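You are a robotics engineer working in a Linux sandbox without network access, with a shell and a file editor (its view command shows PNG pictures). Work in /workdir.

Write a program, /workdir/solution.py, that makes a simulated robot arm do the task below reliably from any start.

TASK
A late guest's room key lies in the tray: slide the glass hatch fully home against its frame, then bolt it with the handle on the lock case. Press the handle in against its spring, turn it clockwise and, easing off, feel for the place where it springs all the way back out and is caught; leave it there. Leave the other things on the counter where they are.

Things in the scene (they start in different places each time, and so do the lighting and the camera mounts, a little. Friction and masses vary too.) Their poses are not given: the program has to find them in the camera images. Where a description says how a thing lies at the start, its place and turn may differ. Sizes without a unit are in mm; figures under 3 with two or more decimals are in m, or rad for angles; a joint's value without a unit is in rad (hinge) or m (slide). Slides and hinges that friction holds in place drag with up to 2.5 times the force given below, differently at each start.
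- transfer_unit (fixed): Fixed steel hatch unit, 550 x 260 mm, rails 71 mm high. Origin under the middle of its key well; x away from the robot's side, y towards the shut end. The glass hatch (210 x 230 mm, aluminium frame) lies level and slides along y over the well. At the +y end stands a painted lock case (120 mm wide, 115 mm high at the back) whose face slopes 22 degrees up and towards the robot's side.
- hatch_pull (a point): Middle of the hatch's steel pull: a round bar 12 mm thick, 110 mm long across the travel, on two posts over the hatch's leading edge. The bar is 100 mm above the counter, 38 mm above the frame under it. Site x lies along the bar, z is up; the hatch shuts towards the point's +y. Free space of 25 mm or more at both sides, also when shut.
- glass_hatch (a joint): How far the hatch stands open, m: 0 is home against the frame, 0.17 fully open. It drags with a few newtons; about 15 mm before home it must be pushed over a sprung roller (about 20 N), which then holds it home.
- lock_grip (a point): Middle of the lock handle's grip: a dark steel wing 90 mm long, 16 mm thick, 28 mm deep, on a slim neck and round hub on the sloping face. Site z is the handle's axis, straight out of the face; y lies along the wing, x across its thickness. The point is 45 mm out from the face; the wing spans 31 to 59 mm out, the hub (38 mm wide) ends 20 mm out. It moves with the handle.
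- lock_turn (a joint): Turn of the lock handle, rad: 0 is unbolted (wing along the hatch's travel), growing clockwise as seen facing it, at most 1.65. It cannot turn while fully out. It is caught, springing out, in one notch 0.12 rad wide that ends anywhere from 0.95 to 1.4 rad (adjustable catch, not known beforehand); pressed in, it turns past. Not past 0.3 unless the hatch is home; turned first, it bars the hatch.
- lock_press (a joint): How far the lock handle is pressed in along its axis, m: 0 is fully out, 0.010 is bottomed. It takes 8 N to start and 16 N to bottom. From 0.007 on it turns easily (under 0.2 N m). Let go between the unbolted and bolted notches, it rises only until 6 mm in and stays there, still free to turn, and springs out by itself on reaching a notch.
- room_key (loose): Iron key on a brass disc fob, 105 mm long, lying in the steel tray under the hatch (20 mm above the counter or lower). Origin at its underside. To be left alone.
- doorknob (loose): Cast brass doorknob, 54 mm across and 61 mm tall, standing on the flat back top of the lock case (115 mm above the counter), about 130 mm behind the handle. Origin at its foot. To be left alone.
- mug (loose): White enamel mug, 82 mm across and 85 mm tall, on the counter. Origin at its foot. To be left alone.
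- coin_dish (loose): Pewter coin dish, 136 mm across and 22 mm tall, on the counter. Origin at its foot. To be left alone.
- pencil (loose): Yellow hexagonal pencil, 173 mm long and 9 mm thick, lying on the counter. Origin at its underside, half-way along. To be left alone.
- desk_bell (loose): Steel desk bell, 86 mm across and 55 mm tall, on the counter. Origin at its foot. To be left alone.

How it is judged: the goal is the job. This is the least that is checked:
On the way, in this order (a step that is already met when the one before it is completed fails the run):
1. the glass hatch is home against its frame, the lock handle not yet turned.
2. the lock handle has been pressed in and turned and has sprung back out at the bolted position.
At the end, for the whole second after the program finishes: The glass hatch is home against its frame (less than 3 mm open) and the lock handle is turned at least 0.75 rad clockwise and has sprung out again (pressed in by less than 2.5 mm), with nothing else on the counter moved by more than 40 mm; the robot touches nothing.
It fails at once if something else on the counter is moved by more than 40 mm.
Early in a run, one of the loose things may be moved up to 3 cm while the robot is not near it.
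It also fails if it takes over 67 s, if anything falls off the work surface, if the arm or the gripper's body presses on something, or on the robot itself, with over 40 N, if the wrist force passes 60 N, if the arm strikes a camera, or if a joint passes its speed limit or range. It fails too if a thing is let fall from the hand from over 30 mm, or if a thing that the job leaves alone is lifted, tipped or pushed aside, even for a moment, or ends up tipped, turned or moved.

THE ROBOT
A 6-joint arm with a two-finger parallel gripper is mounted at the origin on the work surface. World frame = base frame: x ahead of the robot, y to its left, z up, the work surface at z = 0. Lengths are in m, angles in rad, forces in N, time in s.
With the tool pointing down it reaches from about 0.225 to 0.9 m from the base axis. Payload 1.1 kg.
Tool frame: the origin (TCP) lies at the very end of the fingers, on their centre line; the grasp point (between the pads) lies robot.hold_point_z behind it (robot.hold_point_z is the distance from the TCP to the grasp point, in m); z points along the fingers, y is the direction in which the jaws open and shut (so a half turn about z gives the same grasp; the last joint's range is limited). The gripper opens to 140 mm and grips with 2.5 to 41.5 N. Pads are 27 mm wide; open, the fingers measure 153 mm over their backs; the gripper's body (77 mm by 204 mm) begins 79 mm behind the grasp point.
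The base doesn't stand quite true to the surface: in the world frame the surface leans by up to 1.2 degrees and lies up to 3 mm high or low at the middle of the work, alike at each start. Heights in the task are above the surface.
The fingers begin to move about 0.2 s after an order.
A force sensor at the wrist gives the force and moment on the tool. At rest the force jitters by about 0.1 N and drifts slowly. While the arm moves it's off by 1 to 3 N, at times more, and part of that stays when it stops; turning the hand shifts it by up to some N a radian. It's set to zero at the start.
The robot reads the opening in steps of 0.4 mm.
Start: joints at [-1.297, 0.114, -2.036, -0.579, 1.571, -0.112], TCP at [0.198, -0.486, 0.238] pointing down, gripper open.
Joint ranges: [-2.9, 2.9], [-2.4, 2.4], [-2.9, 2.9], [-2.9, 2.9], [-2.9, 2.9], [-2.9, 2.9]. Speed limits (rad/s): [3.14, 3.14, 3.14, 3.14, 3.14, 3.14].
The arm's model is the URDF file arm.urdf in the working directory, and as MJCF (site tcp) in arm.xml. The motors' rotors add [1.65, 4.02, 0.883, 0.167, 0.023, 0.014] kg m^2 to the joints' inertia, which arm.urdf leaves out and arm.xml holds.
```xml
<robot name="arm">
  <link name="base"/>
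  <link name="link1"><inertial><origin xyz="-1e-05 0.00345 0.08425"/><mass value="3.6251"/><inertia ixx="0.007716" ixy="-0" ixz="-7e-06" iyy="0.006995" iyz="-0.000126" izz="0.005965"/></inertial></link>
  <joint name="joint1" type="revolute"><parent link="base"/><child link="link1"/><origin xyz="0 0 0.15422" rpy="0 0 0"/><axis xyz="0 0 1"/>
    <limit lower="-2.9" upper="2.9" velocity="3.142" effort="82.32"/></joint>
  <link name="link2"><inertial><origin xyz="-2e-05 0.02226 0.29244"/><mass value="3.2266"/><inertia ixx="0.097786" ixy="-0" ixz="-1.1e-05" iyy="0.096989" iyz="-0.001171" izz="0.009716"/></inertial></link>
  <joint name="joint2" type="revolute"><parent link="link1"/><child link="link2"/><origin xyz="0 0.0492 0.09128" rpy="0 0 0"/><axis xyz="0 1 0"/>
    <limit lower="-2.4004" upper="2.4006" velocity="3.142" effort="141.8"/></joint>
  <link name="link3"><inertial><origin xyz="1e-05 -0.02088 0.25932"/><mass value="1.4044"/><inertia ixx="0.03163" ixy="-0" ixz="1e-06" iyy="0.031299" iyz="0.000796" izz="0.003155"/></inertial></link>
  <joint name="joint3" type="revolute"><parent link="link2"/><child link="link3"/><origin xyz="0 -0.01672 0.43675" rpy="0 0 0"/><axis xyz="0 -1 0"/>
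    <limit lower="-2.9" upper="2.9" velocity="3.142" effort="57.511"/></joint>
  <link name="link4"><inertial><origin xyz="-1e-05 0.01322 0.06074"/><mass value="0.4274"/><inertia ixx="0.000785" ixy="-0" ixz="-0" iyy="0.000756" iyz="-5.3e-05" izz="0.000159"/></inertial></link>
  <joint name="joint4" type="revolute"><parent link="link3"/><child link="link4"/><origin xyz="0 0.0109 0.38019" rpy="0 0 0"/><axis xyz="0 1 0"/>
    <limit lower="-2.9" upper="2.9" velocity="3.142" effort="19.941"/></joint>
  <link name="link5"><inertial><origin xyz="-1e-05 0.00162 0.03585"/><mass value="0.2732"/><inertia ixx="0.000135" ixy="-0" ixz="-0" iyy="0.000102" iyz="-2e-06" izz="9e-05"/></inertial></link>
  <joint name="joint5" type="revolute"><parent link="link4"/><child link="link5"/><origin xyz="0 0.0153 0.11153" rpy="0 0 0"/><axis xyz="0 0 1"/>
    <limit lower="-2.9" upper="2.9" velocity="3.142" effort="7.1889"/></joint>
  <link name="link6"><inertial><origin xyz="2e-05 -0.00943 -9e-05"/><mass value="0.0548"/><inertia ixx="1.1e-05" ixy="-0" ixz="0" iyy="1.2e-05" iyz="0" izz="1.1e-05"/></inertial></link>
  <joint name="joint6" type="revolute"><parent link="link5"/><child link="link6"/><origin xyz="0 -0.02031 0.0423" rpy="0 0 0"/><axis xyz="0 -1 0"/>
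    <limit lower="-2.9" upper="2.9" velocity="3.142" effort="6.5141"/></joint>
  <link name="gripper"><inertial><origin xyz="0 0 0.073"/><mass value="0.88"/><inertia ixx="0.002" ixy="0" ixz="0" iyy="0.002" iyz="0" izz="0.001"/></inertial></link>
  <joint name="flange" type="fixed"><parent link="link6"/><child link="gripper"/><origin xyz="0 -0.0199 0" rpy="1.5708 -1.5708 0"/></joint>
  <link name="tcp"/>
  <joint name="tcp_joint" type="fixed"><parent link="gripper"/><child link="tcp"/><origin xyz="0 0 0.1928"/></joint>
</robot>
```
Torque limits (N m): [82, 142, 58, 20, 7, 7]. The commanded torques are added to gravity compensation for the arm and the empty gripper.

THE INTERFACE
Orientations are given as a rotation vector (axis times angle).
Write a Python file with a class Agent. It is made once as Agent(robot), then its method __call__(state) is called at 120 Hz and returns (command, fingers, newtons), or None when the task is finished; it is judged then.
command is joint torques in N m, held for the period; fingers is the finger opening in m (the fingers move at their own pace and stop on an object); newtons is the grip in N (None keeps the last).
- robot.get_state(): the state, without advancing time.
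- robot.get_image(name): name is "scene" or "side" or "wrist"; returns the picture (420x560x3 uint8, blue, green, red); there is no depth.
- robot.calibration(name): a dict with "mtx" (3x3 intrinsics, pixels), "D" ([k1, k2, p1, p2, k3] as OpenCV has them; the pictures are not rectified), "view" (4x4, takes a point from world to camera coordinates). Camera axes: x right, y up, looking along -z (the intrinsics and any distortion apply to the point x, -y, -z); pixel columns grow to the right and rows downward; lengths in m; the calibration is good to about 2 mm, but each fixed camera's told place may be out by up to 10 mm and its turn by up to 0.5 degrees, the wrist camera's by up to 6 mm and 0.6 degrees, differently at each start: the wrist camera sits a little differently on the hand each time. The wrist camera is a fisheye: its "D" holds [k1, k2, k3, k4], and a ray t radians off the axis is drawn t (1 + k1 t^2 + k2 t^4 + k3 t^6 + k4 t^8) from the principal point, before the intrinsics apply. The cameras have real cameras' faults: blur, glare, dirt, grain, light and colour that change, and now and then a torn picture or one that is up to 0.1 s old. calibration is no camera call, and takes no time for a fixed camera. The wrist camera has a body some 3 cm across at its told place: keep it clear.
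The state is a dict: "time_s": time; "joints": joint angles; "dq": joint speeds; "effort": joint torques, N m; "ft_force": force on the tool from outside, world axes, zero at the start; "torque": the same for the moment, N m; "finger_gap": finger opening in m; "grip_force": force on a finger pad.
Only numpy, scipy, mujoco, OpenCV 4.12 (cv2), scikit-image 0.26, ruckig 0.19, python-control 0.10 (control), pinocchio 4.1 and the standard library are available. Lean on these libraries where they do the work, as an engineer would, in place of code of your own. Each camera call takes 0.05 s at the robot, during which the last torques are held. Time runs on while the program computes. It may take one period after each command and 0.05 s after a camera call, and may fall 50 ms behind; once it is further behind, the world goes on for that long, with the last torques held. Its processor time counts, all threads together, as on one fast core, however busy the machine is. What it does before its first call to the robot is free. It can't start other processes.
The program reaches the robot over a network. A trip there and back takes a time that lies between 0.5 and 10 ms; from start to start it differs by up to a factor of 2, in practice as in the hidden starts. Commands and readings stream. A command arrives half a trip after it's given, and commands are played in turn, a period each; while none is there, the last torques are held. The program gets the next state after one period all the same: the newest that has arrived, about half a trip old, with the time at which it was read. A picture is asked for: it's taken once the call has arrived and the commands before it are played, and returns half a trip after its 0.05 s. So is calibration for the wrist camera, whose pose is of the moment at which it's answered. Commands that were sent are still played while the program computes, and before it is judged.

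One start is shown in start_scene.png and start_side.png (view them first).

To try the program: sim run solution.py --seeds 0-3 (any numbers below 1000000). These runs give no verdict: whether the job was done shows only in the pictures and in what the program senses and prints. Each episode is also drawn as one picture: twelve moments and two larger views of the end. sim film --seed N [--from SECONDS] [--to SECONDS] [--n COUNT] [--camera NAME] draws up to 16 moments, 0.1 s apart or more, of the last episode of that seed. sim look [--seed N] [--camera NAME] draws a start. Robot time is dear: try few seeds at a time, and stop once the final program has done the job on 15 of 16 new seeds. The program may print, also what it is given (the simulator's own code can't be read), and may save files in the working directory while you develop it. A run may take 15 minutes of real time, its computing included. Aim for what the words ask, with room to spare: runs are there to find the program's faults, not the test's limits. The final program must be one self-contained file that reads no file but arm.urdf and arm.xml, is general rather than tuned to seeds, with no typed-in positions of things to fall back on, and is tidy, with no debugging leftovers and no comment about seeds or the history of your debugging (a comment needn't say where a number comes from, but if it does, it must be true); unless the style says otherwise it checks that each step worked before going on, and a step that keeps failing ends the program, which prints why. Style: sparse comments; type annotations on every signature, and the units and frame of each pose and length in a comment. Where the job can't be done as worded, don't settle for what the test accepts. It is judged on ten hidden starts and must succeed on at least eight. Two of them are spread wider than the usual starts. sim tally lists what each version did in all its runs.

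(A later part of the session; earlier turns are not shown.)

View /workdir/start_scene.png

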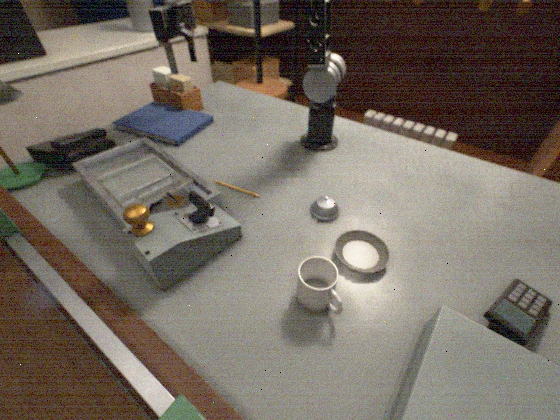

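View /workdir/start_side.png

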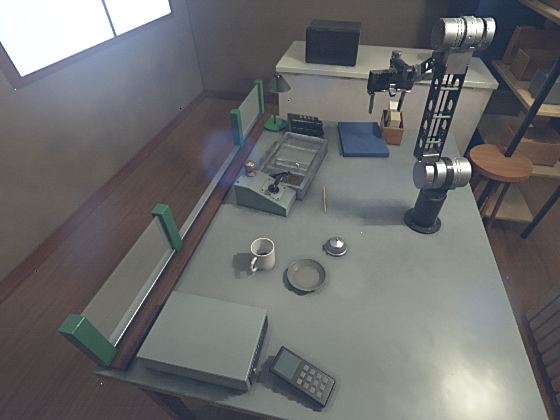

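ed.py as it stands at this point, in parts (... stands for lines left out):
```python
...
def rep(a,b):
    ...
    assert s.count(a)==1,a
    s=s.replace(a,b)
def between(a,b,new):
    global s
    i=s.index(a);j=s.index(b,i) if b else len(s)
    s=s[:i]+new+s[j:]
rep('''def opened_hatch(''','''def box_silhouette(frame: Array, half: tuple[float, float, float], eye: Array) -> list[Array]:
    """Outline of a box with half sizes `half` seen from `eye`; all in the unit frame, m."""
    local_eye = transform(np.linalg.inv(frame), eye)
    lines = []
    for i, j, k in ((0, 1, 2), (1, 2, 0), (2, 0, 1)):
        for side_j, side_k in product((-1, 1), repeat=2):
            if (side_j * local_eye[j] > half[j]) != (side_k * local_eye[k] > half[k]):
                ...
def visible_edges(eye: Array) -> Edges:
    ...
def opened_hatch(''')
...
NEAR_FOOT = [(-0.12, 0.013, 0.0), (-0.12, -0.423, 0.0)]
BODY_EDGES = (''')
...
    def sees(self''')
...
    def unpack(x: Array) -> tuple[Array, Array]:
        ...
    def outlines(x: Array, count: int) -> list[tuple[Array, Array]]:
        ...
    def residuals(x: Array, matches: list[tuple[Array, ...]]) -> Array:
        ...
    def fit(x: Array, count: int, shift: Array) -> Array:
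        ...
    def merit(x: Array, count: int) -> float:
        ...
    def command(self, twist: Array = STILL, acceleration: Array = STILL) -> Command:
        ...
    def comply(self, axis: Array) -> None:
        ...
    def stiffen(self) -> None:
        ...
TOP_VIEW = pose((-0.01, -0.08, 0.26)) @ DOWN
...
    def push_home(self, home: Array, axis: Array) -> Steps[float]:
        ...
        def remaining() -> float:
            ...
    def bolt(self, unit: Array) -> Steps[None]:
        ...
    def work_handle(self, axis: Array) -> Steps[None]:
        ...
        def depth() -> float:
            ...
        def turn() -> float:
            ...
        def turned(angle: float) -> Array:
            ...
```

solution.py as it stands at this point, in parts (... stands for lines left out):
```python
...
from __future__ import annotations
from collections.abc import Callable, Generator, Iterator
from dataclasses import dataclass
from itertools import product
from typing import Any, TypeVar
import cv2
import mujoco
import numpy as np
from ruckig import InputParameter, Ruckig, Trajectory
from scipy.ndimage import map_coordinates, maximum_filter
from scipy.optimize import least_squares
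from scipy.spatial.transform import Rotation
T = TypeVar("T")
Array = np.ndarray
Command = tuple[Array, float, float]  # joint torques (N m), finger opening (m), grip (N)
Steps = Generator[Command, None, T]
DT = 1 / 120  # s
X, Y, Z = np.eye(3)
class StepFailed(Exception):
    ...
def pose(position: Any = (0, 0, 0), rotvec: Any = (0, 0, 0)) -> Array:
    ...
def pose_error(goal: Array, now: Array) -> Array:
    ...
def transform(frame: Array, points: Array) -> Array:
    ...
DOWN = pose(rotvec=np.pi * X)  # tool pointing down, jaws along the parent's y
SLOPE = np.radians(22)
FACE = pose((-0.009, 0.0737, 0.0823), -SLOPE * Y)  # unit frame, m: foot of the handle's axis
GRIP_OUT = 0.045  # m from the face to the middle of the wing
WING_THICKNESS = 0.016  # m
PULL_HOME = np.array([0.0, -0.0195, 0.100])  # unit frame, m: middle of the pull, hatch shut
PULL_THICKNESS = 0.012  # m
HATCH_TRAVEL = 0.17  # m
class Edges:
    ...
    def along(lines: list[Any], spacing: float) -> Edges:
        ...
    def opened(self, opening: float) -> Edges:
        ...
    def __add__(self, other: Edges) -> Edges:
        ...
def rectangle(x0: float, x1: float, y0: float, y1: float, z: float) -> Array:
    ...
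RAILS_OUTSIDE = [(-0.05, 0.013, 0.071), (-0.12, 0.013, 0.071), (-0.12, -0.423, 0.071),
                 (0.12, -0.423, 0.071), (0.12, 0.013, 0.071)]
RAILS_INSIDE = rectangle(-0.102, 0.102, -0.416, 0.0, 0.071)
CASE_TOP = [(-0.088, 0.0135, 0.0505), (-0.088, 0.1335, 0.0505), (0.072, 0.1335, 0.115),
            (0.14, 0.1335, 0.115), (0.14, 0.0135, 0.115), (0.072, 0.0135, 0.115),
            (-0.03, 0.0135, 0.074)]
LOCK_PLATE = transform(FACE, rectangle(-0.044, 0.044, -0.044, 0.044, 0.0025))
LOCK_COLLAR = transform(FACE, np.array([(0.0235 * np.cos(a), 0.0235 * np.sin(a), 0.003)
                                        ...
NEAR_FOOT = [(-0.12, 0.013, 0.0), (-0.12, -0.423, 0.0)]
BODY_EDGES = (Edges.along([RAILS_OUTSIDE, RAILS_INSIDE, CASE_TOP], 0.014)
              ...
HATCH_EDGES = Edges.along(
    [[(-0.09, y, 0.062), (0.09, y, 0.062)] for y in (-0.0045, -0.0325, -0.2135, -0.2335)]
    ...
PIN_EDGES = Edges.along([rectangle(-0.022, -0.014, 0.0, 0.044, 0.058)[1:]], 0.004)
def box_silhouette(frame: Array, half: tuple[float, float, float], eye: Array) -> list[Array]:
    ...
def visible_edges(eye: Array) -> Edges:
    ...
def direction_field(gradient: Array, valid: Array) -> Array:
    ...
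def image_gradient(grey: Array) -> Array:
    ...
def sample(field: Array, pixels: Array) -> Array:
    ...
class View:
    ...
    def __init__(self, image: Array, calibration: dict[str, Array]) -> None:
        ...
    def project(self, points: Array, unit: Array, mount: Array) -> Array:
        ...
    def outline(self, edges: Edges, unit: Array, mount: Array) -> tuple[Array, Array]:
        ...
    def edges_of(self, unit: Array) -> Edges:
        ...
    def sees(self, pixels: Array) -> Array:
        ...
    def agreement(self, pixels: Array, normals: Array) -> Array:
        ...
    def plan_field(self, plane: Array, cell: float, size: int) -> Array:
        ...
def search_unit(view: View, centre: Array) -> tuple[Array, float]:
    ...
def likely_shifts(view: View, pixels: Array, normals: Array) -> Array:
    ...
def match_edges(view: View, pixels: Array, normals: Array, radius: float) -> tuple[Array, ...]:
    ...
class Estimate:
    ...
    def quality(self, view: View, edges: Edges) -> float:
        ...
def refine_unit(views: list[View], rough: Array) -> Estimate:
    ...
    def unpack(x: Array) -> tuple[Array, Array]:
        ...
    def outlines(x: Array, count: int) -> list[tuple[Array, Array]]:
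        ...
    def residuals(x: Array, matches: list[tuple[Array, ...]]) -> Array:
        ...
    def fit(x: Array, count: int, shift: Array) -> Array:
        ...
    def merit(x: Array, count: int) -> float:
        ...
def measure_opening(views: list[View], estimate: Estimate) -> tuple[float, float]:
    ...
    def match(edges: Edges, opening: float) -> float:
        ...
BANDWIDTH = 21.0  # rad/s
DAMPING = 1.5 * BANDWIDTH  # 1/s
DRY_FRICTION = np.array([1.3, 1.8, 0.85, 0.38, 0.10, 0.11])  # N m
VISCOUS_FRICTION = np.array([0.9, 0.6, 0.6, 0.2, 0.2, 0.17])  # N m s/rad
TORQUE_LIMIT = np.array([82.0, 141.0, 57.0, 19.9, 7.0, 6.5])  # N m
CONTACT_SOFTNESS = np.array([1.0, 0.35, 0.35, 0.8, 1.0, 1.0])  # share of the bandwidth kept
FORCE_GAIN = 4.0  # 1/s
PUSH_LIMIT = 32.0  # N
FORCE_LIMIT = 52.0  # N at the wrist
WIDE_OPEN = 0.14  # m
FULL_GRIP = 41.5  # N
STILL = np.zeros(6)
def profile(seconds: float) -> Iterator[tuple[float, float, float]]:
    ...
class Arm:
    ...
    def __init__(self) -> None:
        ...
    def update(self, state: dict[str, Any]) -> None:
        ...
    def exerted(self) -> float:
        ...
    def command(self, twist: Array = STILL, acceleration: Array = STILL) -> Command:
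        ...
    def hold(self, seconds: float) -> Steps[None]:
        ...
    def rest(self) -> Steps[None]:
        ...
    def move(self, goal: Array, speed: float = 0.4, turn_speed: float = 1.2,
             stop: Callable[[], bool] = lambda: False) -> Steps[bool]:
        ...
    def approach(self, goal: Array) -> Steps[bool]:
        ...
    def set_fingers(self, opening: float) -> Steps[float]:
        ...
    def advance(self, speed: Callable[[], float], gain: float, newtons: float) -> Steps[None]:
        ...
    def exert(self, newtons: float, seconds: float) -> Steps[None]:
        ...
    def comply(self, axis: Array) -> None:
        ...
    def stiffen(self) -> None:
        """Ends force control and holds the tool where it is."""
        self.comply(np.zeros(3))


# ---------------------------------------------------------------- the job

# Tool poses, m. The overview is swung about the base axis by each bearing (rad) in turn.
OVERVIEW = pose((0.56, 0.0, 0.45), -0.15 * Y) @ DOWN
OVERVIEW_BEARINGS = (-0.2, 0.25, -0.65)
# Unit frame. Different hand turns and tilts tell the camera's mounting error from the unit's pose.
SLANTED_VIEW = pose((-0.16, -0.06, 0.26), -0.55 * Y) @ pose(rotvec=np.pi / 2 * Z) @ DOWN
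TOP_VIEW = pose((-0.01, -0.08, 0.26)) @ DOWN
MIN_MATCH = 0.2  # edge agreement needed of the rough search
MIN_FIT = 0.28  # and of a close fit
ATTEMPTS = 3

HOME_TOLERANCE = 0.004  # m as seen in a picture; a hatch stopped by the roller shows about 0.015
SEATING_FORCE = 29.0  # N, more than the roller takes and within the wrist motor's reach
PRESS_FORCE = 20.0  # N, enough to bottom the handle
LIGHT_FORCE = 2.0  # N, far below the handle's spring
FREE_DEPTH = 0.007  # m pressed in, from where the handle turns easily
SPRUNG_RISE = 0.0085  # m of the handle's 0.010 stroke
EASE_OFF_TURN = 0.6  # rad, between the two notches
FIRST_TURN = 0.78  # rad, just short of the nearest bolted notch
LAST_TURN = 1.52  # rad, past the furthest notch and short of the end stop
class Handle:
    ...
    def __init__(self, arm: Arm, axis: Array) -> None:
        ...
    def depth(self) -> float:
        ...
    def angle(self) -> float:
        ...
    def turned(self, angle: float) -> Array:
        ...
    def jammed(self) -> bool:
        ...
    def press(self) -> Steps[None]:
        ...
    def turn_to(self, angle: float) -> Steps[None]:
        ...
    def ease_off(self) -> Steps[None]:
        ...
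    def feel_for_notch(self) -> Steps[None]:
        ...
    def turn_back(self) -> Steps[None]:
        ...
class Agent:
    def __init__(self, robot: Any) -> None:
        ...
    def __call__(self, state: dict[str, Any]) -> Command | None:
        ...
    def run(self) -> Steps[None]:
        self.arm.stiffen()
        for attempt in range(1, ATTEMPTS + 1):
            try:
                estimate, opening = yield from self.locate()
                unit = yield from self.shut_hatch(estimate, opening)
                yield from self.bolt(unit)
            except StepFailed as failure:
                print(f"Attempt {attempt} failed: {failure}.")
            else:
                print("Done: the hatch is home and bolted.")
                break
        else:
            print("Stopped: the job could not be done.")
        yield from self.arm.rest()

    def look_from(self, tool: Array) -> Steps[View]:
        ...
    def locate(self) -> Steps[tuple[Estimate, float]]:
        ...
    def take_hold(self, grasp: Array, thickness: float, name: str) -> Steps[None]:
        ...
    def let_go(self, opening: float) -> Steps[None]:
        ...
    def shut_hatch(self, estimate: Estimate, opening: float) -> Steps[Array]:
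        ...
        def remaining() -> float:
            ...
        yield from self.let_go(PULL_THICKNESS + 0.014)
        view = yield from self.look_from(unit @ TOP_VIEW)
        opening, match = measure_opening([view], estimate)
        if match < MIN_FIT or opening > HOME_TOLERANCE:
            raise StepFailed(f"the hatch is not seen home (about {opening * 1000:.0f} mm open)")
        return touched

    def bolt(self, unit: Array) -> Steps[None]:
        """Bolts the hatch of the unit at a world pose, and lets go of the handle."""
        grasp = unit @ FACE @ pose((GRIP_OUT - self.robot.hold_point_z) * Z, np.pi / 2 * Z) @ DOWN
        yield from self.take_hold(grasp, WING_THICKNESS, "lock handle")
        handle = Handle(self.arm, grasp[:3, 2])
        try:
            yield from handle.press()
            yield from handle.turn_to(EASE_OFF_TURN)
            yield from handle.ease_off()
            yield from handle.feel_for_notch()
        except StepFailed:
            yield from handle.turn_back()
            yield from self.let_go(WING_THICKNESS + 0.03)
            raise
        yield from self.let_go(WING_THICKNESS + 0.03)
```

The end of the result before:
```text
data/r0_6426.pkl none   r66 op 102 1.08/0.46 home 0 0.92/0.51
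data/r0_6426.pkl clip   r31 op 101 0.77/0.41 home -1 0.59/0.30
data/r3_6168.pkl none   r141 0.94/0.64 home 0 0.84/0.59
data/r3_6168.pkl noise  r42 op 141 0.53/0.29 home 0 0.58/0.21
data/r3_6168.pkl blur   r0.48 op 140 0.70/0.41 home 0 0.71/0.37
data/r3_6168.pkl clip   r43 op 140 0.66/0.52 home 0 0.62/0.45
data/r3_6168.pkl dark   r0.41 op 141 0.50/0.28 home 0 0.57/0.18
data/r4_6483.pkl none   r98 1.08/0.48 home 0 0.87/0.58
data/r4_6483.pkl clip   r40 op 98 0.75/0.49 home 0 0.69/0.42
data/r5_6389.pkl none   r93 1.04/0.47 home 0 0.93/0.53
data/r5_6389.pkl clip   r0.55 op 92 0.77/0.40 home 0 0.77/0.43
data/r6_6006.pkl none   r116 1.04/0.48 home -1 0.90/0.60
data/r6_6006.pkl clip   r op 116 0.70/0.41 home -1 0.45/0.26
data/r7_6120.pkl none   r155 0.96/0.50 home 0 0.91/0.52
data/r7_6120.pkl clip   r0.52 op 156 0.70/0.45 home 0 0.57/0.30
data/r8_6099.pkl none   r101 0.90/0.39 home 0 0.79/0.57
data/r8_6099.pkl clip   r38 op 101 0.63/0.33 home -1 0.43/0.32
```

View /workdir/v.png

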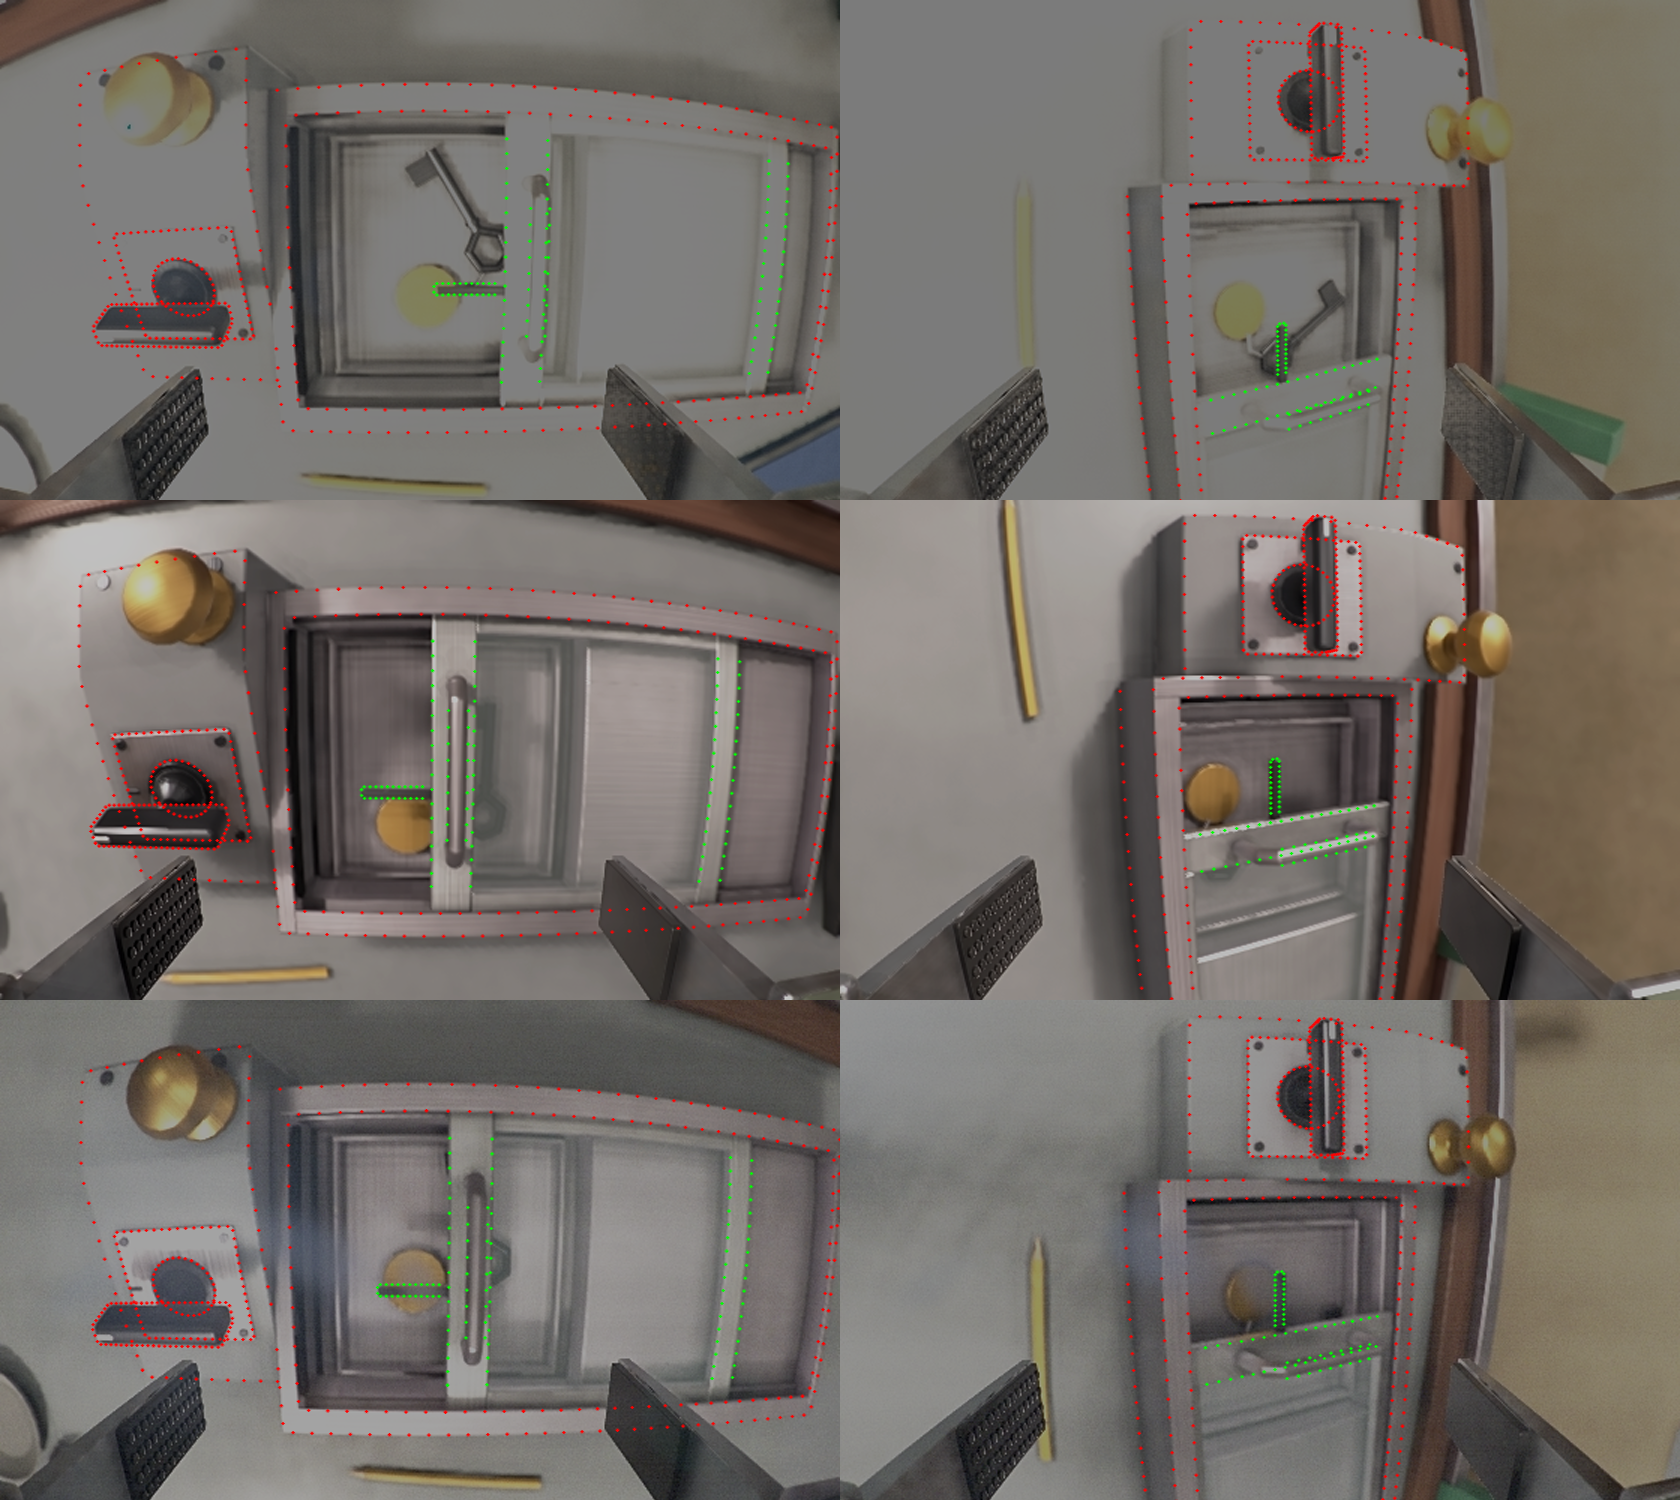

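```bash
cd /workdir; cat > ed4.py <<'E'
exec(open('ed.py').read().split("rep('''def opened_hatch(")[0])
rep('''                yield from self.bolt(unit)
''','''                angle, depth = yield from self.bolt(unit)
''')
rep('''print("Done: the hatch is home and bolted.")''','''print(f"Done: hatch home, handle caught at {angle:.2f} rad, "
                      f"{depth * 1000:.1f} mm from fully out.")''')
rep('''    def bolt(self, unit: Array) -> Steps[None]:
        """Bolts the hatch of the unit at a world pose, and lets go of the handle."""''','''    def bolt(self, unit: Array) -> Steps[tuple[float, float]]:
        """Bolts the unit at a world pose; returns the handle's last turn (rad) and depth (m)."""''')
rep('''            raise
        yield from self.let_go(WING_THICKNESS + 0.03)
''','''            raise
        caught = handle.angle(), handle.depth()
        yield from self.let_go(WING_THICKNESS + 0.03)
        return caught
''')
rep("# Tool poses, m. The overview is swung about the base axis by each bearing (rad) in turn.","# Tool pose, world frame, m. It is swung about the base axis by each bearing (rad) in turn.")
rep("# Unit frame. Different hand turns and tilts tell the camera's mounting error from the unit's pose.","# Tool poses, unit frame, m. Their different turns and tilts reveal the camera's mounting error.")
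open('solution.py','w').write(s)
E
python ed4.py; cat solution.py; awk 'length>100' solution.py
cat solution.py - > inj.py <<'E'

_f=Handle.feel_for_notch;_n=[0]
def _g(s):
    _n[0]+=1
    if _n[0]==1: raise StepFailed("injected")
    yield from _f(s)
Handle.feel_for_notch=_g
E
sim run inj.py --seeds 7
```

```text
"""Slide the glass hatch home, then bolt it with the push-and-turn handle.

Units are m, rad, s and N unless noted. A pose is a 4x4 matrix. Frames:
  world  the robot's base frame.
  unit   on the counter, under the middle of the frame that the hatch shuts against;
         x away from the robot's side, y the way the hatch shuts, z up.
  tool   at the fingertips; z along the fingers, y across the jaws.
"""
from __future__ import annotations

from collections.abc import Callable, Generator, Iterator
from dataclasses import dataclass
from itertools import product
from typing import Any, TypeVar

import cv2
import mujoco
import numpy as np
from ruckig import InputParameter, Ruckig, Trajectory
from scipy.ndimage import map_coordinates, maximum_filter
from scipy.optimize import least_squares
from scipy.spatial.transform import Rotation

T = TypeVar("T")
Array = np.ndarray
Command = tuple[Array, float, float]  # joint torques (N m), finger opening (m), grip (N)
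Steps = Generator[Command, None, T]

DT = 1 / 120  # s
X, Y, Z = np.eye(3)


class StepFailed(Exception):
    """A step of the job did not work; the message says why."""


def pose(position: Any = (0, 0, 0), rotvec: Any = (0, 0, 0)) -> Array:
    """Pose from a position (m) and a rotation vector (rad), both in the parent frame."""
    result = np.eye(4)
    result[:3, :3] = Rotation.from_rotvec(rotvec).as_matrix()
    result[:3, 3] = position
    return result


def pose_error(goal: Array, now: Array) -> Array:
    """Shift (m) and rotation vector (rad) from one world pose to another, in world axes."""
    turn = Rotation.from_matrix(goal[:3, :3] @ now[:3, :3].T).as_rotvec()
    return np.r_[goal[:3, 3] - now[:3, 3], turn]


def transform(frame: Array, points: Array) -> Array:
    """Points (m) given in a frame, expressed in that frame's parent."""
    return points @ frame[:3, :3].T + frame[:3, 3]


# ---------------------------------------------------------------- shape of the unit

DOWN = pose(rotvec=np.pi * X)  # tool pointing down, jaws along the parent's y
SLOPE = np.radians(22)
FACE = pose((-0.009, 0.0737, 0.0823), -SLOPE * Y)  # unit frame, m: foot of the handle's axis
GRIP_OUT = 0.045  # m from the face to the middle of the wing
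WING_THICKNESS = 0.016  # m
PULL_HOME = np.array([0.0, -0.0195, 0.100])  # unit frame, m: middle of the pull, hatch shut
PULL_THICKNESS = 0.012  # m
HATCH_TRAVEL = 0.17  # m


@dataclass
class Edges:
    """Samples along straight edges: points (m) and unit tangents, in the unit frame."""

    points: Array
    tangents: Array

    @staticmethod
    def along(lines: list[Any], spacing: float) -> Edges:
        """Samples polylines (unit frame, m) about every `spacing` m."""
        points, tangents = [], []
        for line in lines:
            corners = np.asarray(line, float)
            for a, b in zip(corners, corners[1:]):
                length = np.linalg.norm(b - a)
                count = max(2, round(length / spacing))
                points += [a + (b - a) * (i + 0.5) / count for i in range(count)]
                tangents += [(b - a) / length] * count
        return Edges(np.array(points), np.array(tangents))

    def opened(self, opening: float) -> Edges:
        """These edges of the shut hatch, with it open by `opening` m."""
        return Edges(self.points - opening * Y, self.tangents)

    def __add__(self, other: Edges) -> Edges:
        return Edges(np.r_[self.points, other.points], np.r_[self.tangents, other.tangents])


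def rectangle(x0: float, x1: float, y0: float, y1: float, z: float) -> Array:
    """Closed level outline, m, in the frame of its arguments."""
    return np.array([(x0, y0, z), (x1, y0, z), (x1, y1, z), (x0, y1, z), (x0, y0, z)])


# Outlines in the unit frame, m.
RAILS_OUTSIDE = [(-0.05, 0.013, 0.071), (-0.12, 0.013, 0.071), (-0.12, -0.423, 0.071),
                 (0.12, -0.423, 0.071), (0.12, 0.013, 0.071)]
RAILS_INSIDE = rectangle(-0.102, 0.102, -0.416, 0.0, 0.071)
CASE_TOP = [(-0.088, 0.0135, 0.0505), (-0.088, 0.1335, 0.0505), (0.072, 0.1335, 0.115),
            (0.14, 0.1335, 0.115), (0.14, 0.0135, 0.115), (0.072, 0.0135, 0.115),
            (-0.03, 0.0135, 0.074)]
LOCK_PLATE = transform(FACE, rectangle(-0.044, 0.044, -0.044, 0.044, 0.0025))
LOCK_COLLAR = transform(FACE, np.array([(0.0235 * np.cos(a), 0.0235 * np.sin(a), 0.003)
                                        for a in np.linspace(0, 2 * np.pi, 17)]))
NEAR_FOOT = [(-0.12, 0.013, 0.0), (-0.12, -0.423, 0.0)]
BODY_EDGES = (Edges.along([RAILS_OUTSIDE, RAILS_INSIDE, CASE_TOP], 0.014)
              + Edges.along([LOCK_PLATE], 0.006))
# The cross members and the pull of the shut hatch.
HATCH_EDGES = Edges.along(
    [[(-0.09, y, 0.062), (0.09, y, 0.062)] for y in (-0.0045, -0.0325, -0.2135, -0.2335)]
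    + [[PULL_HOME + (-0.045, y, 0), PULL_HOME + (0.045, y, 0)] for y in (-0.006, 0.006)], 0.01)
# The dark pin that sticks out ahead of the hatch, and enters the lock case as it shuts.
PIN_EDGES = Edges.along([rectangle(-0.022, -0.014, 0.0, 0.044, 0.058)[1:]], 0.004)


def box_silhouette(frame: Array, half: tuple[float, float, float], eye: Array) -> list[Array]:
    """Outline of a box with half sizes `half` seen from `eye`; all in the unit frame, m."""
    local_eye = transform(np.linalg.inv(frame), eye)
    lines = []
    for i, j, k in ((0, 1, 2), (1, 2, 0), (2, 0, 1)):
        for side_j, side_k in product((-1, 1), repeat=2):
            if (side_j * local_eye[j] > half[j]) != (side_k * local_eye[k] > half[k]):
                signs = np.zeros((2, 3))
                signs[:, i], signs[:, j], signs[:, k] = (-1, 1), side_j, side_k
                lines.append(transform(frame, signs * half))
    return lines


def visible_edges(eye: Array) -> Edges:
    """Edges of the unit with its handle unturned, seen from a point in the unit frame, m."""
    wing = box_silhouette(FACE @ pose(GRIP_OUT * Z), (0.007, 0.044, 0.013), eye)
    edges = BODY_EDGES + Edges.along([*wing, LOCK_COLLAR], 0.004)
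    if eye[0] < -0.17:
        edges += Edges.along([NEAR_FOOT], 0.014)
    return edges


# ---------------------------------------------------------------- vision

def direction_field(gradient: Array, valid: Array) -> Array:
    """Edge direction as a doubled complex angle, so that light-to-dark and dark-to-light agree.

    Its magnitude is near 1 on a clear edge and near 0 in grain.
    """
    strength = np.abs(gradient)
    floor = 2.5 * np.median(strength[valid]) + 1e-3
    return (valid * gradient**2 / (strength**2 + floor**2)).astype(np.complex64)


def image_gradient(grey: Array) -> Array:
    return cv2.Sobel(grey, cv2.CV_32F, 1, 0) + 1j * cv2.Sobel(grey, cv2.CV_32F, 0, 1)


def sample(field: Array, pixels: Array) -> Array:
    return map_coordinates(field, [pixels[..., 1], pixels[..., 0]], order=1)


class View:
    """A wrist picture taken at rest with the fingers wide open."""

    def __init__(self, image: Array, calibration: dict[str, Array]) -> None:
        self.mtx = np.asarray(calibration["mtx"], float)
        self.distortion = np.asarray(calibration["D"], float)
        # World to camera, m, with OpenCV's camera axes.
        self.from_world = np.diag([1.0, -1.0, -1.0, 1.0]) @ calibration["view"]
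        grey = cv2.cvtColor(image, cv2.COLOR_BGR2GRAY).astype(np.float32)
        self.grey = cv2.GaussianBlur(np.sqrt(grey + 4), (0, 0), 0.9)
        self.valid = np.zeros(grey.shape, bool)  # pixels that the gripper does not hide
        self.valid[3:228, 3:-3] = True
        self.valid[228:335, 150:375] = True
        self.gradient = image_gradient(self.grey)
        self.field = direction_field(self.gradient, self.valid)

    def project(self, points: Array, unit: Array, mount: Array) -> Array:
        """Pixels of unit-frame points (m); `mount` corrects the camera's told pose."""
        rays = transform(mount @ self.from_world @ unit, points)
        flat = rays[:, None, :2] / np.maximum(rays[:, None, 2:], 1e-3)
        return cv2.fisheye.distortPoints(flat, self.mtx, self.distortion)[:, 0]

    def outline(self, edges: Edges, unit: Array, mount: Array) -> tuple[Array, Array]:
        """Pixels of the edge samples, and their normals in the picture as complex numbers."""
        pixels = self.project(edges.points, unit, mount)
        step = self.project(edges.points + 1e-3 * edges.tangents, unit, mount) - pixels
        normals = step[:, 1] - 1j * step[:, 0]
        return pixels, normals / (np.abs(normals) + 1e-12)

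    def edges_of(self, unit: Array) -> Edges:
        """The edges that this view shows of the unit at a world pose."""
        return visible_edges(np.linalg.inv(self.from_world @ unit)[:3, 3])

    def sees(self, pixels: Array) -> Array:
        return sample(self.valid.astype(np.float32), pixels) > 0.99

    def agreement(self, pixels: Array, normals: Array) -> Array:
        """Per sample: 1 where the picture has that edge, 0 where it has none."""
        return (sample(self.field, pixels) * np.conj(normals) ** 2).real

    def plan_field(self, plane: Array, cell: float, size: int) -> Array:
        """Direction field on a square grid of `cell` m, from the origin of a plane's world pose."""
        homography = (self.from_world @ plane)[:3, [0, 1, 3]] * (cell, cell, 1)
        maps = cv2.fisheye.initUndistortRectifyMap(
            self.mtx, self.distortion, np.linalg.inv(homography), np.eye(3), (size, size),
            cv2.CV_32FC1)
        grey = cv2.remap(cv2.GaussianBlur(self.grey, (0, 0), 0.8), *maps, cv2.INTER_LINEAR)
        valid = cv2.erode(cv2.remap(self.valid.astype(np.uint8), *maps, cv2.INTER_NEAREST), None)
        return direction_field(image_gradient(grey), valid > 0)


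def search_unit(view: View, centre: Array) -> tuple[Array, float]:
    """Rough world pose of the unit near a world point (m), and how well it matches (0 to 1)."""
    cell, layer = 0.004, 0.012  # m
    reach, margin = 100, 115  # cells: of the search each way, and of the unit from its origin
    span, size = 2 * reach, 2 * (reach + margin)
    corner = np.r_[centre[:2] - (reach + margin) * cell, 0]
    levels = np.round(BODY_EDGES.points[:, 2] / layer).astype(int)
    fields = {}
    for level in set(levels):
        field = view.plan_field(pose(corner + level * layer * Z), cell, size)
        fields[level] = (field.real.copy(), field.imag.copy())
    best, best_score = np.eye(4), -np.inf
    for yaw in np.radians(np.arange(-45, 45.1, 1.5)):
        turn = pose(rotvec=yaw * Z)
        offsets = np.round(transform(turn, BODY_EDGES.points)[:, :2] / cell).astype(int) + margin
        tangents = transform(turn, BODY_EDGES.tangents)
        angles = 2 * np.arctan2(tangents[:, 0], -tangents[:, 1])
        score = np.zeros((span, span), np.float32)
        for level, (col, row), angle in zip(levels, offsets, angles):
            for part, weight in zip(fields[level], (np.cos(angle), np.sin(angle))):
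                score = cv2.scaleAdd(part[row:row + span, col:col + span], weight, score)
        _, peak, _, (col, row) = cv2.minMaxLoc(score)
        if peak > best_score:
            best = pose(corner + cell * np.array([col + margin, row + margin, 0]), yaw * Z)
            best_score = peak
    return best, best_score / len(levels)


def likely_shifts(view: View, pixels: Array, normals: Array) -> Array:
    """The three shifts, in pixels, that best lay a projected outline over the picture."""
    steps = np.arange(-21, 21.1, 1.5)
    shifts = np.stack(np.meshgrid(steps, steps), -1)
    score = view.agreement(pixels + shifts[:, :, None], normals).sum(-1)
    peaks = score == maximum_filter(score, 5)
    return shifts[peaks][np.argsort(-score[peaks])[:3]]


def match_edges(view: View, pixels: Array, normals: Array, radius: float) -> tuple[Array, ...]:
    """The picture's edge nearest each sample, within `radius` pixels: place, normal, weight."""
    across = np.c_[normals.real, normals.imag]
    offsets = np.linspace(-radius, radius, 33)
    probes = pixels[:, None] + offsets[:, None] * across[:, None]
    strength = np.abs((sample(view.gradient, probes) * np.conj(normals)[:, None]).real)
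    inner = strength[:, 1:-1]
    peaks = inner * (inner >= strength[:, :-2]) * (inner >= strength[:, 2:])
    pick = (peaks * np.exp(-2 * (offsets[1:-1] / radius) ** 2)).argmax(1)
    found = probes[np.arange(len(pixels)), pick + 1]
    return found, across, np.clip(view.agreement(found, normals), 0, 1) * (peaks.max(1) > 0)


@dataclass
class Estimate:
    unit: Array  # world pose, m
    mount: Array  # correction to the wrist camera's told pose, camera frame, m

    def quality(self, view: View, edges: Edges) -> float:
        """Mean agreement of the edges in view with the picture, 0 to 1."""
        pixels, normals = view.outline(edges, self.unit, self.mount)
        return view.agreement(pixels, normals).sum() / max(view.sees(pixels).sum(), 30)


def refine_unit(views: list[View], rough: Array) -> Estimate:
    """Fits the unit's world pose and the camera's mounting error, adding one view at a time.

    Parallel rails make false fits, so each new view is tried in several alignments.
    """
    # Expected size of each correction, m and rad: unit shift and turn, camera shift and turn.
    spread = np.repeat([0.03, 0.003, 0.008, 0.05, 0.002, 0.004], [2, 1, 2, 1, 3, 3])
    models = [view.edges_of(rough) for view in views]

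    def unpack(x: Array) -> tuple[Array, Array]:
        unit_shift, unit_turn, camera_shift, camera_turn = (x * spread).reshape(4, 3)
        return rough @ pose(unit_shift, unit_turn), pose(camera_shift, camera_turn)

    def outlines(x: Array, count: int) -> list[tuple[Array, Array]]:
        return [view.outline(edges, *unpack(x)) for view, edges in zip(views[:count], models)]

    def residuals(x: Array, matches: list[tuple[Array, ...]]) -> Array:
        unit, mount = unpack(x)
        misses = [weight * ((view.project(edges.points, unit, mount) - found) * across).sum(1)
                  for view, edges, (found, across, weight) in zip(views, models, matches)]
        return np.concatenate([x, *misses])

    def fit(x: Array, count: int, shift: Array) -> Array:
        for radius in (6, 4, 3, 2.5):
            lines = outlines(x, count)
            lines[-1] = (lines[-1][0] + shift, lines[-1][1])
            shift = np.zeros(2)
            matches = [match_edges(view, *line, radius) for view, line in zip(views, lines)]
            x = least_squares(residuals, x, args=(matches,), loss="soft_l1", f_scale=radius / 5,
                              max_nfev=10, ftol=1e-3).x
        return x

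    def merit(x: Array, count: int) -> float:
        return sum(view.agreement(*line).sum()
                   for view, line in zip(views, outlines(x, count))) - x @ x

    x = np.zeros(12)
    for count, view in enumerate(views, 1):
        fits = [fit(x, count, shift) for shift in likely_shifts(view, *outlines(x, count)[-1])]
        x = fits[np.argmax([merit(candidate, count) for candidate in fits])]
    return Estimate(*unpack(x))


def measure_opening(views: list[View], estimate: Estimate) -> tuple[float, float]:
< truncated lines 320-393 >
...f.force)

    def exerted(self) -> float:
        """Measured force of the tool on what it holds, N along the free axis."""
        return (self.force_zero - self.force) @ self.free_axis

    def command(self, twist: Array = STILL, acceleration: Array = STILL) -> Command:
        """Follows the target; its twist and acceleration are in world axes, m and rad."""
        if self.wanted_force is not None:
            self.push += FORCE_GAIN * (self.wanted_force - self.exerted()) * DT
            self.push = np.clip(self.push, self.wanted_force - 9, self.wanted_force + 9)
        inverse = np.linalg.inv(self.jacobian)
        free = np.r_[self.free_axis, 0, 0, 0]
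        held = np.eye(6) - np.outer(free, free)
        share = CONTACT_SOFTNESS if free.any() else np.ones(6)
        springs = BANDWIDTH**2 * self.inertia * np.outer(share, share)
        dampers = DAMPING * self.inertia * np.sqrt(np.outer(share, share))
        stiffness = held @ inverse.T @ springs @ inverse @ held
        wrench = stiffness @ pose_error(self.target, self.tool) + self.push * free
        speeds = inverse @ twist
        torque = (self.jacobian.T @ wrench + dampers @ (speeds - self.state["dq"])
                  + self.inertia @ inverse @ acceleration
                  + DRY_FRICTION * np.tanh(speeds / 0.01) + VISCOUS_FRICTION * speeds)
        return np.clip(torque, -TORQUE_LIMIT, TORQUE_LIMIT), self.fingers, FULL_GRIP

    def hold(self, seconds: float) -> Steps[None]:
        for _ in range(round(seconds / DT)):
            yield self.command()

    def rest(self) -> Steps[None]:
        """Settles, then leaves the arm to its joint friction so that time may be spent computing."""
        yield from self.hold(0.2)
        for _ in range(16):
            yield np.zeros(6), self.fingers, FULL_GRIP

    def move(self, goal: Array, speed: float = 0.4, turn_speed: float = 1.2,
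             stop: Callable[[], bool] = lambda: False) -> Steps[bool]:
        """Straight move to a world pose at m/s and rad/s; False if `stop` cut it short."""
        start = self.target
        path = pose_error(goal, start)
        seconds = max(np.linalg.norm(path[:3]) / speed, np.linalg.norm(path[3:]) / turn_speed, 0.05)
        for progress, rate, acceleration in profile(seconds):
            if stop():
                return False
            self.target = pose(rotvec=progress * path[3:]) @ start
            self.target[:3, 3] = start[:3, 3] + progress * path[:3]
            yield self.command(rate * path, acceleration * path)
        return True

    def approach(self, goal: Array) -> Steps[bool]:
        """Slow move to a world pose; False if the tool meets something on the way."""
        yield from self.hold(0.15)
        self.force_zero = self.force.copy()
        return (yield from self.move(
            goal, 0.07, stop=lambda: np.linalg.norm(self.force - self.force_zero) > 9))

    def set_fingers(self, opening: float) -> Steps[float]:
        """Orders an opening (m) and returns the one at which the fingers come to rest."""
        self.fingers = opening
        yield from self.hold(0.3)
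        for _ in range(20):
            gap = self.state["finger_gap"]
            yield from self.hold(0.12)
            if abs(self.state["finger_gap"] - gap) < 0.0006:
                break
        return self.state["finger_gap"]

    def advance(self, speed: Callable[[], float], gain: float, newtons: float) -> Steps[None]:
        """Moves along the free axis at `speed` m/s until the force on the way reaches `newtons`.

        The push grows by `gain` N for each m that the tool lags behind.
        """
        self.wanted_force = None
        for period in range(round(6 / DT)):
            wanted = speed() * min(1.0, period * DT / 0.3)
            if np.sign(wanted) * (self.exerted() - newtons) > 0 or abs(self.push) > PUSH_LIMIT:
                return
            actual = (self.jacobian[:3] @ self.state["dq"]) @ self.free_axis
            self.push += gain * (wanted - actual) * DT
            yield self.command(np.r_[wanted * self.free_axis, 0, 0, 0])

    def exert(self, newtons: float, seconds: float) -> Steps[None]:
        """Ramps the force along the free axis to `newtons` and keeps it there."""
        self.wanted_force = self.exerted() if self.wanted_force is None else self.wanted_force
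        periods = round(seconds / DT)
        step = (newtons - self.wanted_force) / periods
        for _ in range(periods):
            self.wanted_force += step
            self.push += step
            yield self.command()

    def comply(self, axis: Array) -> None:
        """Goes soft where the tool is, with no spring along a world direction."""
        self.free_axis, self.target, self.push, self.wanted_force = axis, self.tool, 0.0, None

    def stiffen(self) -> None:
        """Ends force control and holds the tool where it is."""
        self.comply(np.zeros(3))


# ---------------------------------------------------------------- the job

# Tool pose, world frame, m. It is swung about the base axis by each bearing (rad) in turn.
OVERVIEW = pose((0.56, 0.0, 0.45), -0.15 * Y) @ DOWN
OVERVIEW_BEARINGS = (-0.2, 0.25, -0.65)
# Tool poses, unit frame, m. Their different turns and tilts reveal the camera's mounting error.
SLANTED_VIEW = pose((-0.16, -0.06, 0.26), -0.55 * Y) @ pose(rotvec=np.pi / 2 * Z) @ DOWN
TOP_VIEW = pose((-0.01, -0.08, 0.26)) @ DOWN
MIN_MATCH = 0.2  # edge agreement needed of the rough search
MIN_FIT = 0.28  # and of a close fit
ATTEMPTS = 3

HOME_TOLERANCE = 0.004  # m as seen in a picture; a hatch stopped by the roller shows about 0.015
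SEATING_FORCE = 29.0  # N, more than the roller takes and within the wrist motor's reach
PRESS_FORCE = 20.0  # N, enough to bottom the handle
LIGHT_FORCE = 2.0  # N, far below the handle's spring
FREE_DEPTH = 0.007  # m pressed in, from where the handle turns easily
SPRUNG_RISE = 0.0085  # m of the handle's 0.010 stroke
EASE_OFF_TURN = 0.6  # rad, between the two notches
FIRST_TURN = 0.78  # rad, just short of the nearest bolted notch
LAST_TURN = 1.52  # rad, past the furthest notch and short of the end stop


class Handle:
    """The lock handle in the gripper's hold, which began with it unturned and fully out."""

    def __init__(self, arm: Arm, axis: Array) -> None:
        self.arm = arm
        self.axis = axis  # world direction into the lock
        self.start = arm.tool  # world pose, m
        self.bottom = 0.0  # depth when pressed right in, m; it takes in any slip of the pads
        arm.comply(axis)

    def depth(self) -> float:
        """How far it is pressed in, m."""
        return pose_error(self.arm.tool, self.start)[:3] @ self.axis

    def angle(self) -> float:
        """How far it is turned clockwise, rad."""
        return pose_error(self.arm.tool, self.start)[3:] @ self.axis

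    def turned(self, angle: float) -> Array:
        """World pose of the tool with the handle turned by `angle` rad."""
        return self.start @ pose(rotvec=angle * self.start[:3, :3].T @ self.axis)

    def jammed(self) -> bool:
        return abs(pose_error(self.arm.target, self.arm.tool)[3:] @ self.axis) > 0.18

    def press(self) -> Steps[None]:
        yield from self.arm.advance(lambda: 0.009, 2500, PRESS_FORCE)
        yield from self.arm.exert(PRESS_FORCE, 0.3)
        if self.depth() < FREE_DEPTH:
            raise StepFailed("the lock handle would not press in")

    def turn_to(self, angle: float) -> Steps[None]:
        if not (yield from self.arm.move(self.turned(angle), turn_speed=0.7, stop=self.jammed)):
            raise StepFailed("the lock handle would not turn")

    def ease_off(self) -> Steps[None]:
        self.bottom = self.depth()
        yield from self.arm.advance(lambda: -0.008, 2500, LIGHT_FORCE)
        yield from self.arm.exert(LIGHT_FORCE, 0.4)

    def feel_for_notch(self) -> Steps[None]:
        """Turns the eased handle slowly, to and fro if need be, until it springs right out."""
        for end, speed in ((LAST_TURN, 0.2), (EASE_OFF_TURN, 0.15), (LAST_TURN, 0.1)):
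            ledge = self.depth()  # m
            yield from self.arm.move(self.turned(end), turn_speed=speed,
                                     stop=lambda: ledge - self.depth() > 0.002 or self.jammed())
            # No twist is left on the handle, so that it cannot bind in the notch.
            self.arm.target = self.turned(self.angle())
            yield from self.arm.exert(LIGHT_FORCE, 0.4)
            yield from self.arm.exert(-LIGHT_FORCE, 0.4)
            if self.bottom - self.depth() > SPRUNG_RISE and self.angle() > FIRST_TURN:
                return
        raise StepFailed("the lock handle did not spring out at the bolted position")

    def turn_back(self) -> Steps[None]:
        """Leaves the handle unbolted, ready for another attempt."""
        yield from self.arm.advance(lambda: 0.009, 2500, PRESS_FORCE)
        yield from self.arm.move(self.turned(0.0), turn_speed=0.7)
        yield from self.ease_off()


class Agent:
    def __init__(self, robot: Any) -> None:
        self.robot = robot
        self.arm = Arm()
        self.steps = self.run()

    def __call__(self, state: dict[str, Any]) -> Command | None:
        self.arm.update(state)
        if np.linalg.norm(self.arm.force) > FORCE_LIMIT:
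            print("Stopped: too much force on the wrist.")
            return None
        return next(self.steps, None)

    def run(self) -> Steps[None]:
        self.arm.stiffen()
        for attempt in range(1, ATTEMPTS + 1):
            try:
                estimate, opening = yield from self.locate()
                unit = yield from self.shut_hatch(estimate, opening)
                angle, depth = yield from self.bolt(unit)
            except StepFailed as failure:
                print(f"Attempt {attempt} failed: {failure}.")
            else:
                print(f"Done: hatch home, handle caught at {angle:.2f} rad, "
                      f"{depth * 1000:.1f} mm from fully out.")
                break
        else:
            print("Stopped: the job could not be done.")
        yield from self.arm.rest()

    def look_from(self, tool: Array) -> Steps[View]:
        """Takes a wrist picture from a world pose of the tool."""
        self.arm.fingers = WIDE_OPEN
        yield from self.arm.move(tool)
        yield from self.arm.rest()
        # The median of three pictures thins the grain and drops a torn one.
        images = [self.robot.get_image("wrist") for _ in range(3)]
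        return View(np.sort(images, axis=0)[1], self.robot.calibration("wrist"))

    def locate(self) -> Steps[tuple[Estimate, float]]:
        """Finds the unit, and how far its hatch stands open, m."""
        yield from self.arm.move(pose(0.12 * Z) @ self.arm.target)
        for bearing in OVERVIEW_BEARINGS:
            overview = pose(rotvec=bearing * Z) @ OVERVIEW
            wide = yield from self.look_from(overview)
            rough, match = search_unit(wide, overview[:3, 3])
            if match < MIN_MATCH:
                continue
            slanted = yield from self.look_from(rough @ SLANTED_VIEW)
            top = yield from self.look_from(rough @ TOP_VIEW)
            views = [wide, top, slanted]
            estimate = refine_unit(views, rough)
            fit = min(estimate.quality(view, view.edges_of(rough)) for view in views)
            opening, match = measure_opening(views, estimate)
            if min(fit, match) >= MIN_FIT:
                return estimate, opening
        raise StepFailed("the hatch unit was not found in the pictures")

    def take_hold(self, grasp: Array, thickness: float, name: str) -> Steps[None]:
        """Grips a part `thickness` m thick with the tool at a world pose."""
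        opening = self.arm.fingers = thickness + 0.03
        yield from self.arm.move(grasp @ pose(-0.06 * Z))
        yield from self.arm.set_fingers(opening)
        if (yield from self.arm.approach(grasp)):
            gap = yield from self.arm.set_fingers(0.0)
            if abs(gap - thickness) < 0.004:
                return
        yield from self.let_go(opening)
        raise StepFailed(f"the {name} was not where it was seen")

    def let_go(self, opening: float) -> Steps[None]:
        """Opens the fingers to `opening` m and backs away along them."""
        self.arm.stiffen()
        yield from self.arm.set_fingers(opening)
        yield from self.arm.move(self.arm.target @ pose(-0.08 * Z), 0.15)

    def shut_hatch(self, estimate: Estimate, opening: float) -> Steps[Array]:
        """Shuts the hatch from `opening` m; returns the unit's world pose, corrected by touch."""
        arm, unit = self.arm, estimate.unit
        axis = unit[:3, 1]
        # The bar sits deep between the pads, which shortens its lever on the wrist.
        home = unit @ pose(PULL_HOME) @ DOWN @ pose((self.robot.hold_point_z + 0.006) * Z)

        def remaining() -> float:
            return pose_error(home, arm.tool)[:3] @ axis

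        yield from self.take_hold(pose(-opening * axis) @ home, PULL_THICKNESS, "hatch's pull")
        arm.comply(axis)
        yield from arm.advance(lambda: np.clip(2.5 * (remaining() - 0.02), 0.025, 0.08),
                               700, SEATING_FORCE)
        yield from arm.exert(LIGHT_FORCE, 0.6)
        touched = pose(-remaining() * axis) @ unit
        yield from self.let_go(PULL_THICKNESS + 0.014)
        view = yield from self.look_from(unit @ TOP_VIEW)
        opening, match = measure_opening([view], estimate)
        if match < MIN_FIT or opening > HOME_TOLERANCE:
            raise StepFailed(f"the hatch is not seen home (about {opening * 1000:.0f} mm open)")
        return touched

    def bolt(self, unit: Array) -> Steps[tuple[float, float]]:
        """Bolts the unit at a world pose; returns the handle's last turn (rad) and depth (m)."""
        grasp = unit @ FACE @ pose((GRIP_OUT - self.robot.hold_point_z) * Z, np.pi / 2 * Z) @ DOWN
        yield from self.take_hold(grasp, WING_THICKNESS, "lock handle")
        handle = Handle(self.arm, grasp[:3, 2])
        try:
            yield from handle.press()
            yield from handle.turn_to(EASE_OFF_TURN)
            yield from handle.ease_off()
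            yield from handle.feel_for_notch()
        except StepFailed:
            yield from handle.turn_back()
            yield from self.let_go(WING_THICKNESS + 0.03)
            raise
        caught = handle.angle(), handle.depth()
        yield from self.let_go(WING_THICKNESS + 0.03)
        return caught
        """Settles, then leaves the arm to its joint friction so that time may be spent computing."""
seed 7: stopped at 67.00 s: out of time (67.0 s, 1.71 s of it while the program computed)
  peaks (forces smoothed over 0.04 s; joint_speed as a share of its limit): {'wrist_N': 29.35, 'joint_speed': 0.37}
  printed:
    Attempt 1 failed: injected.
seed 7 drawn, picture: /workdir/pics/film_12_7.png
1 run
```

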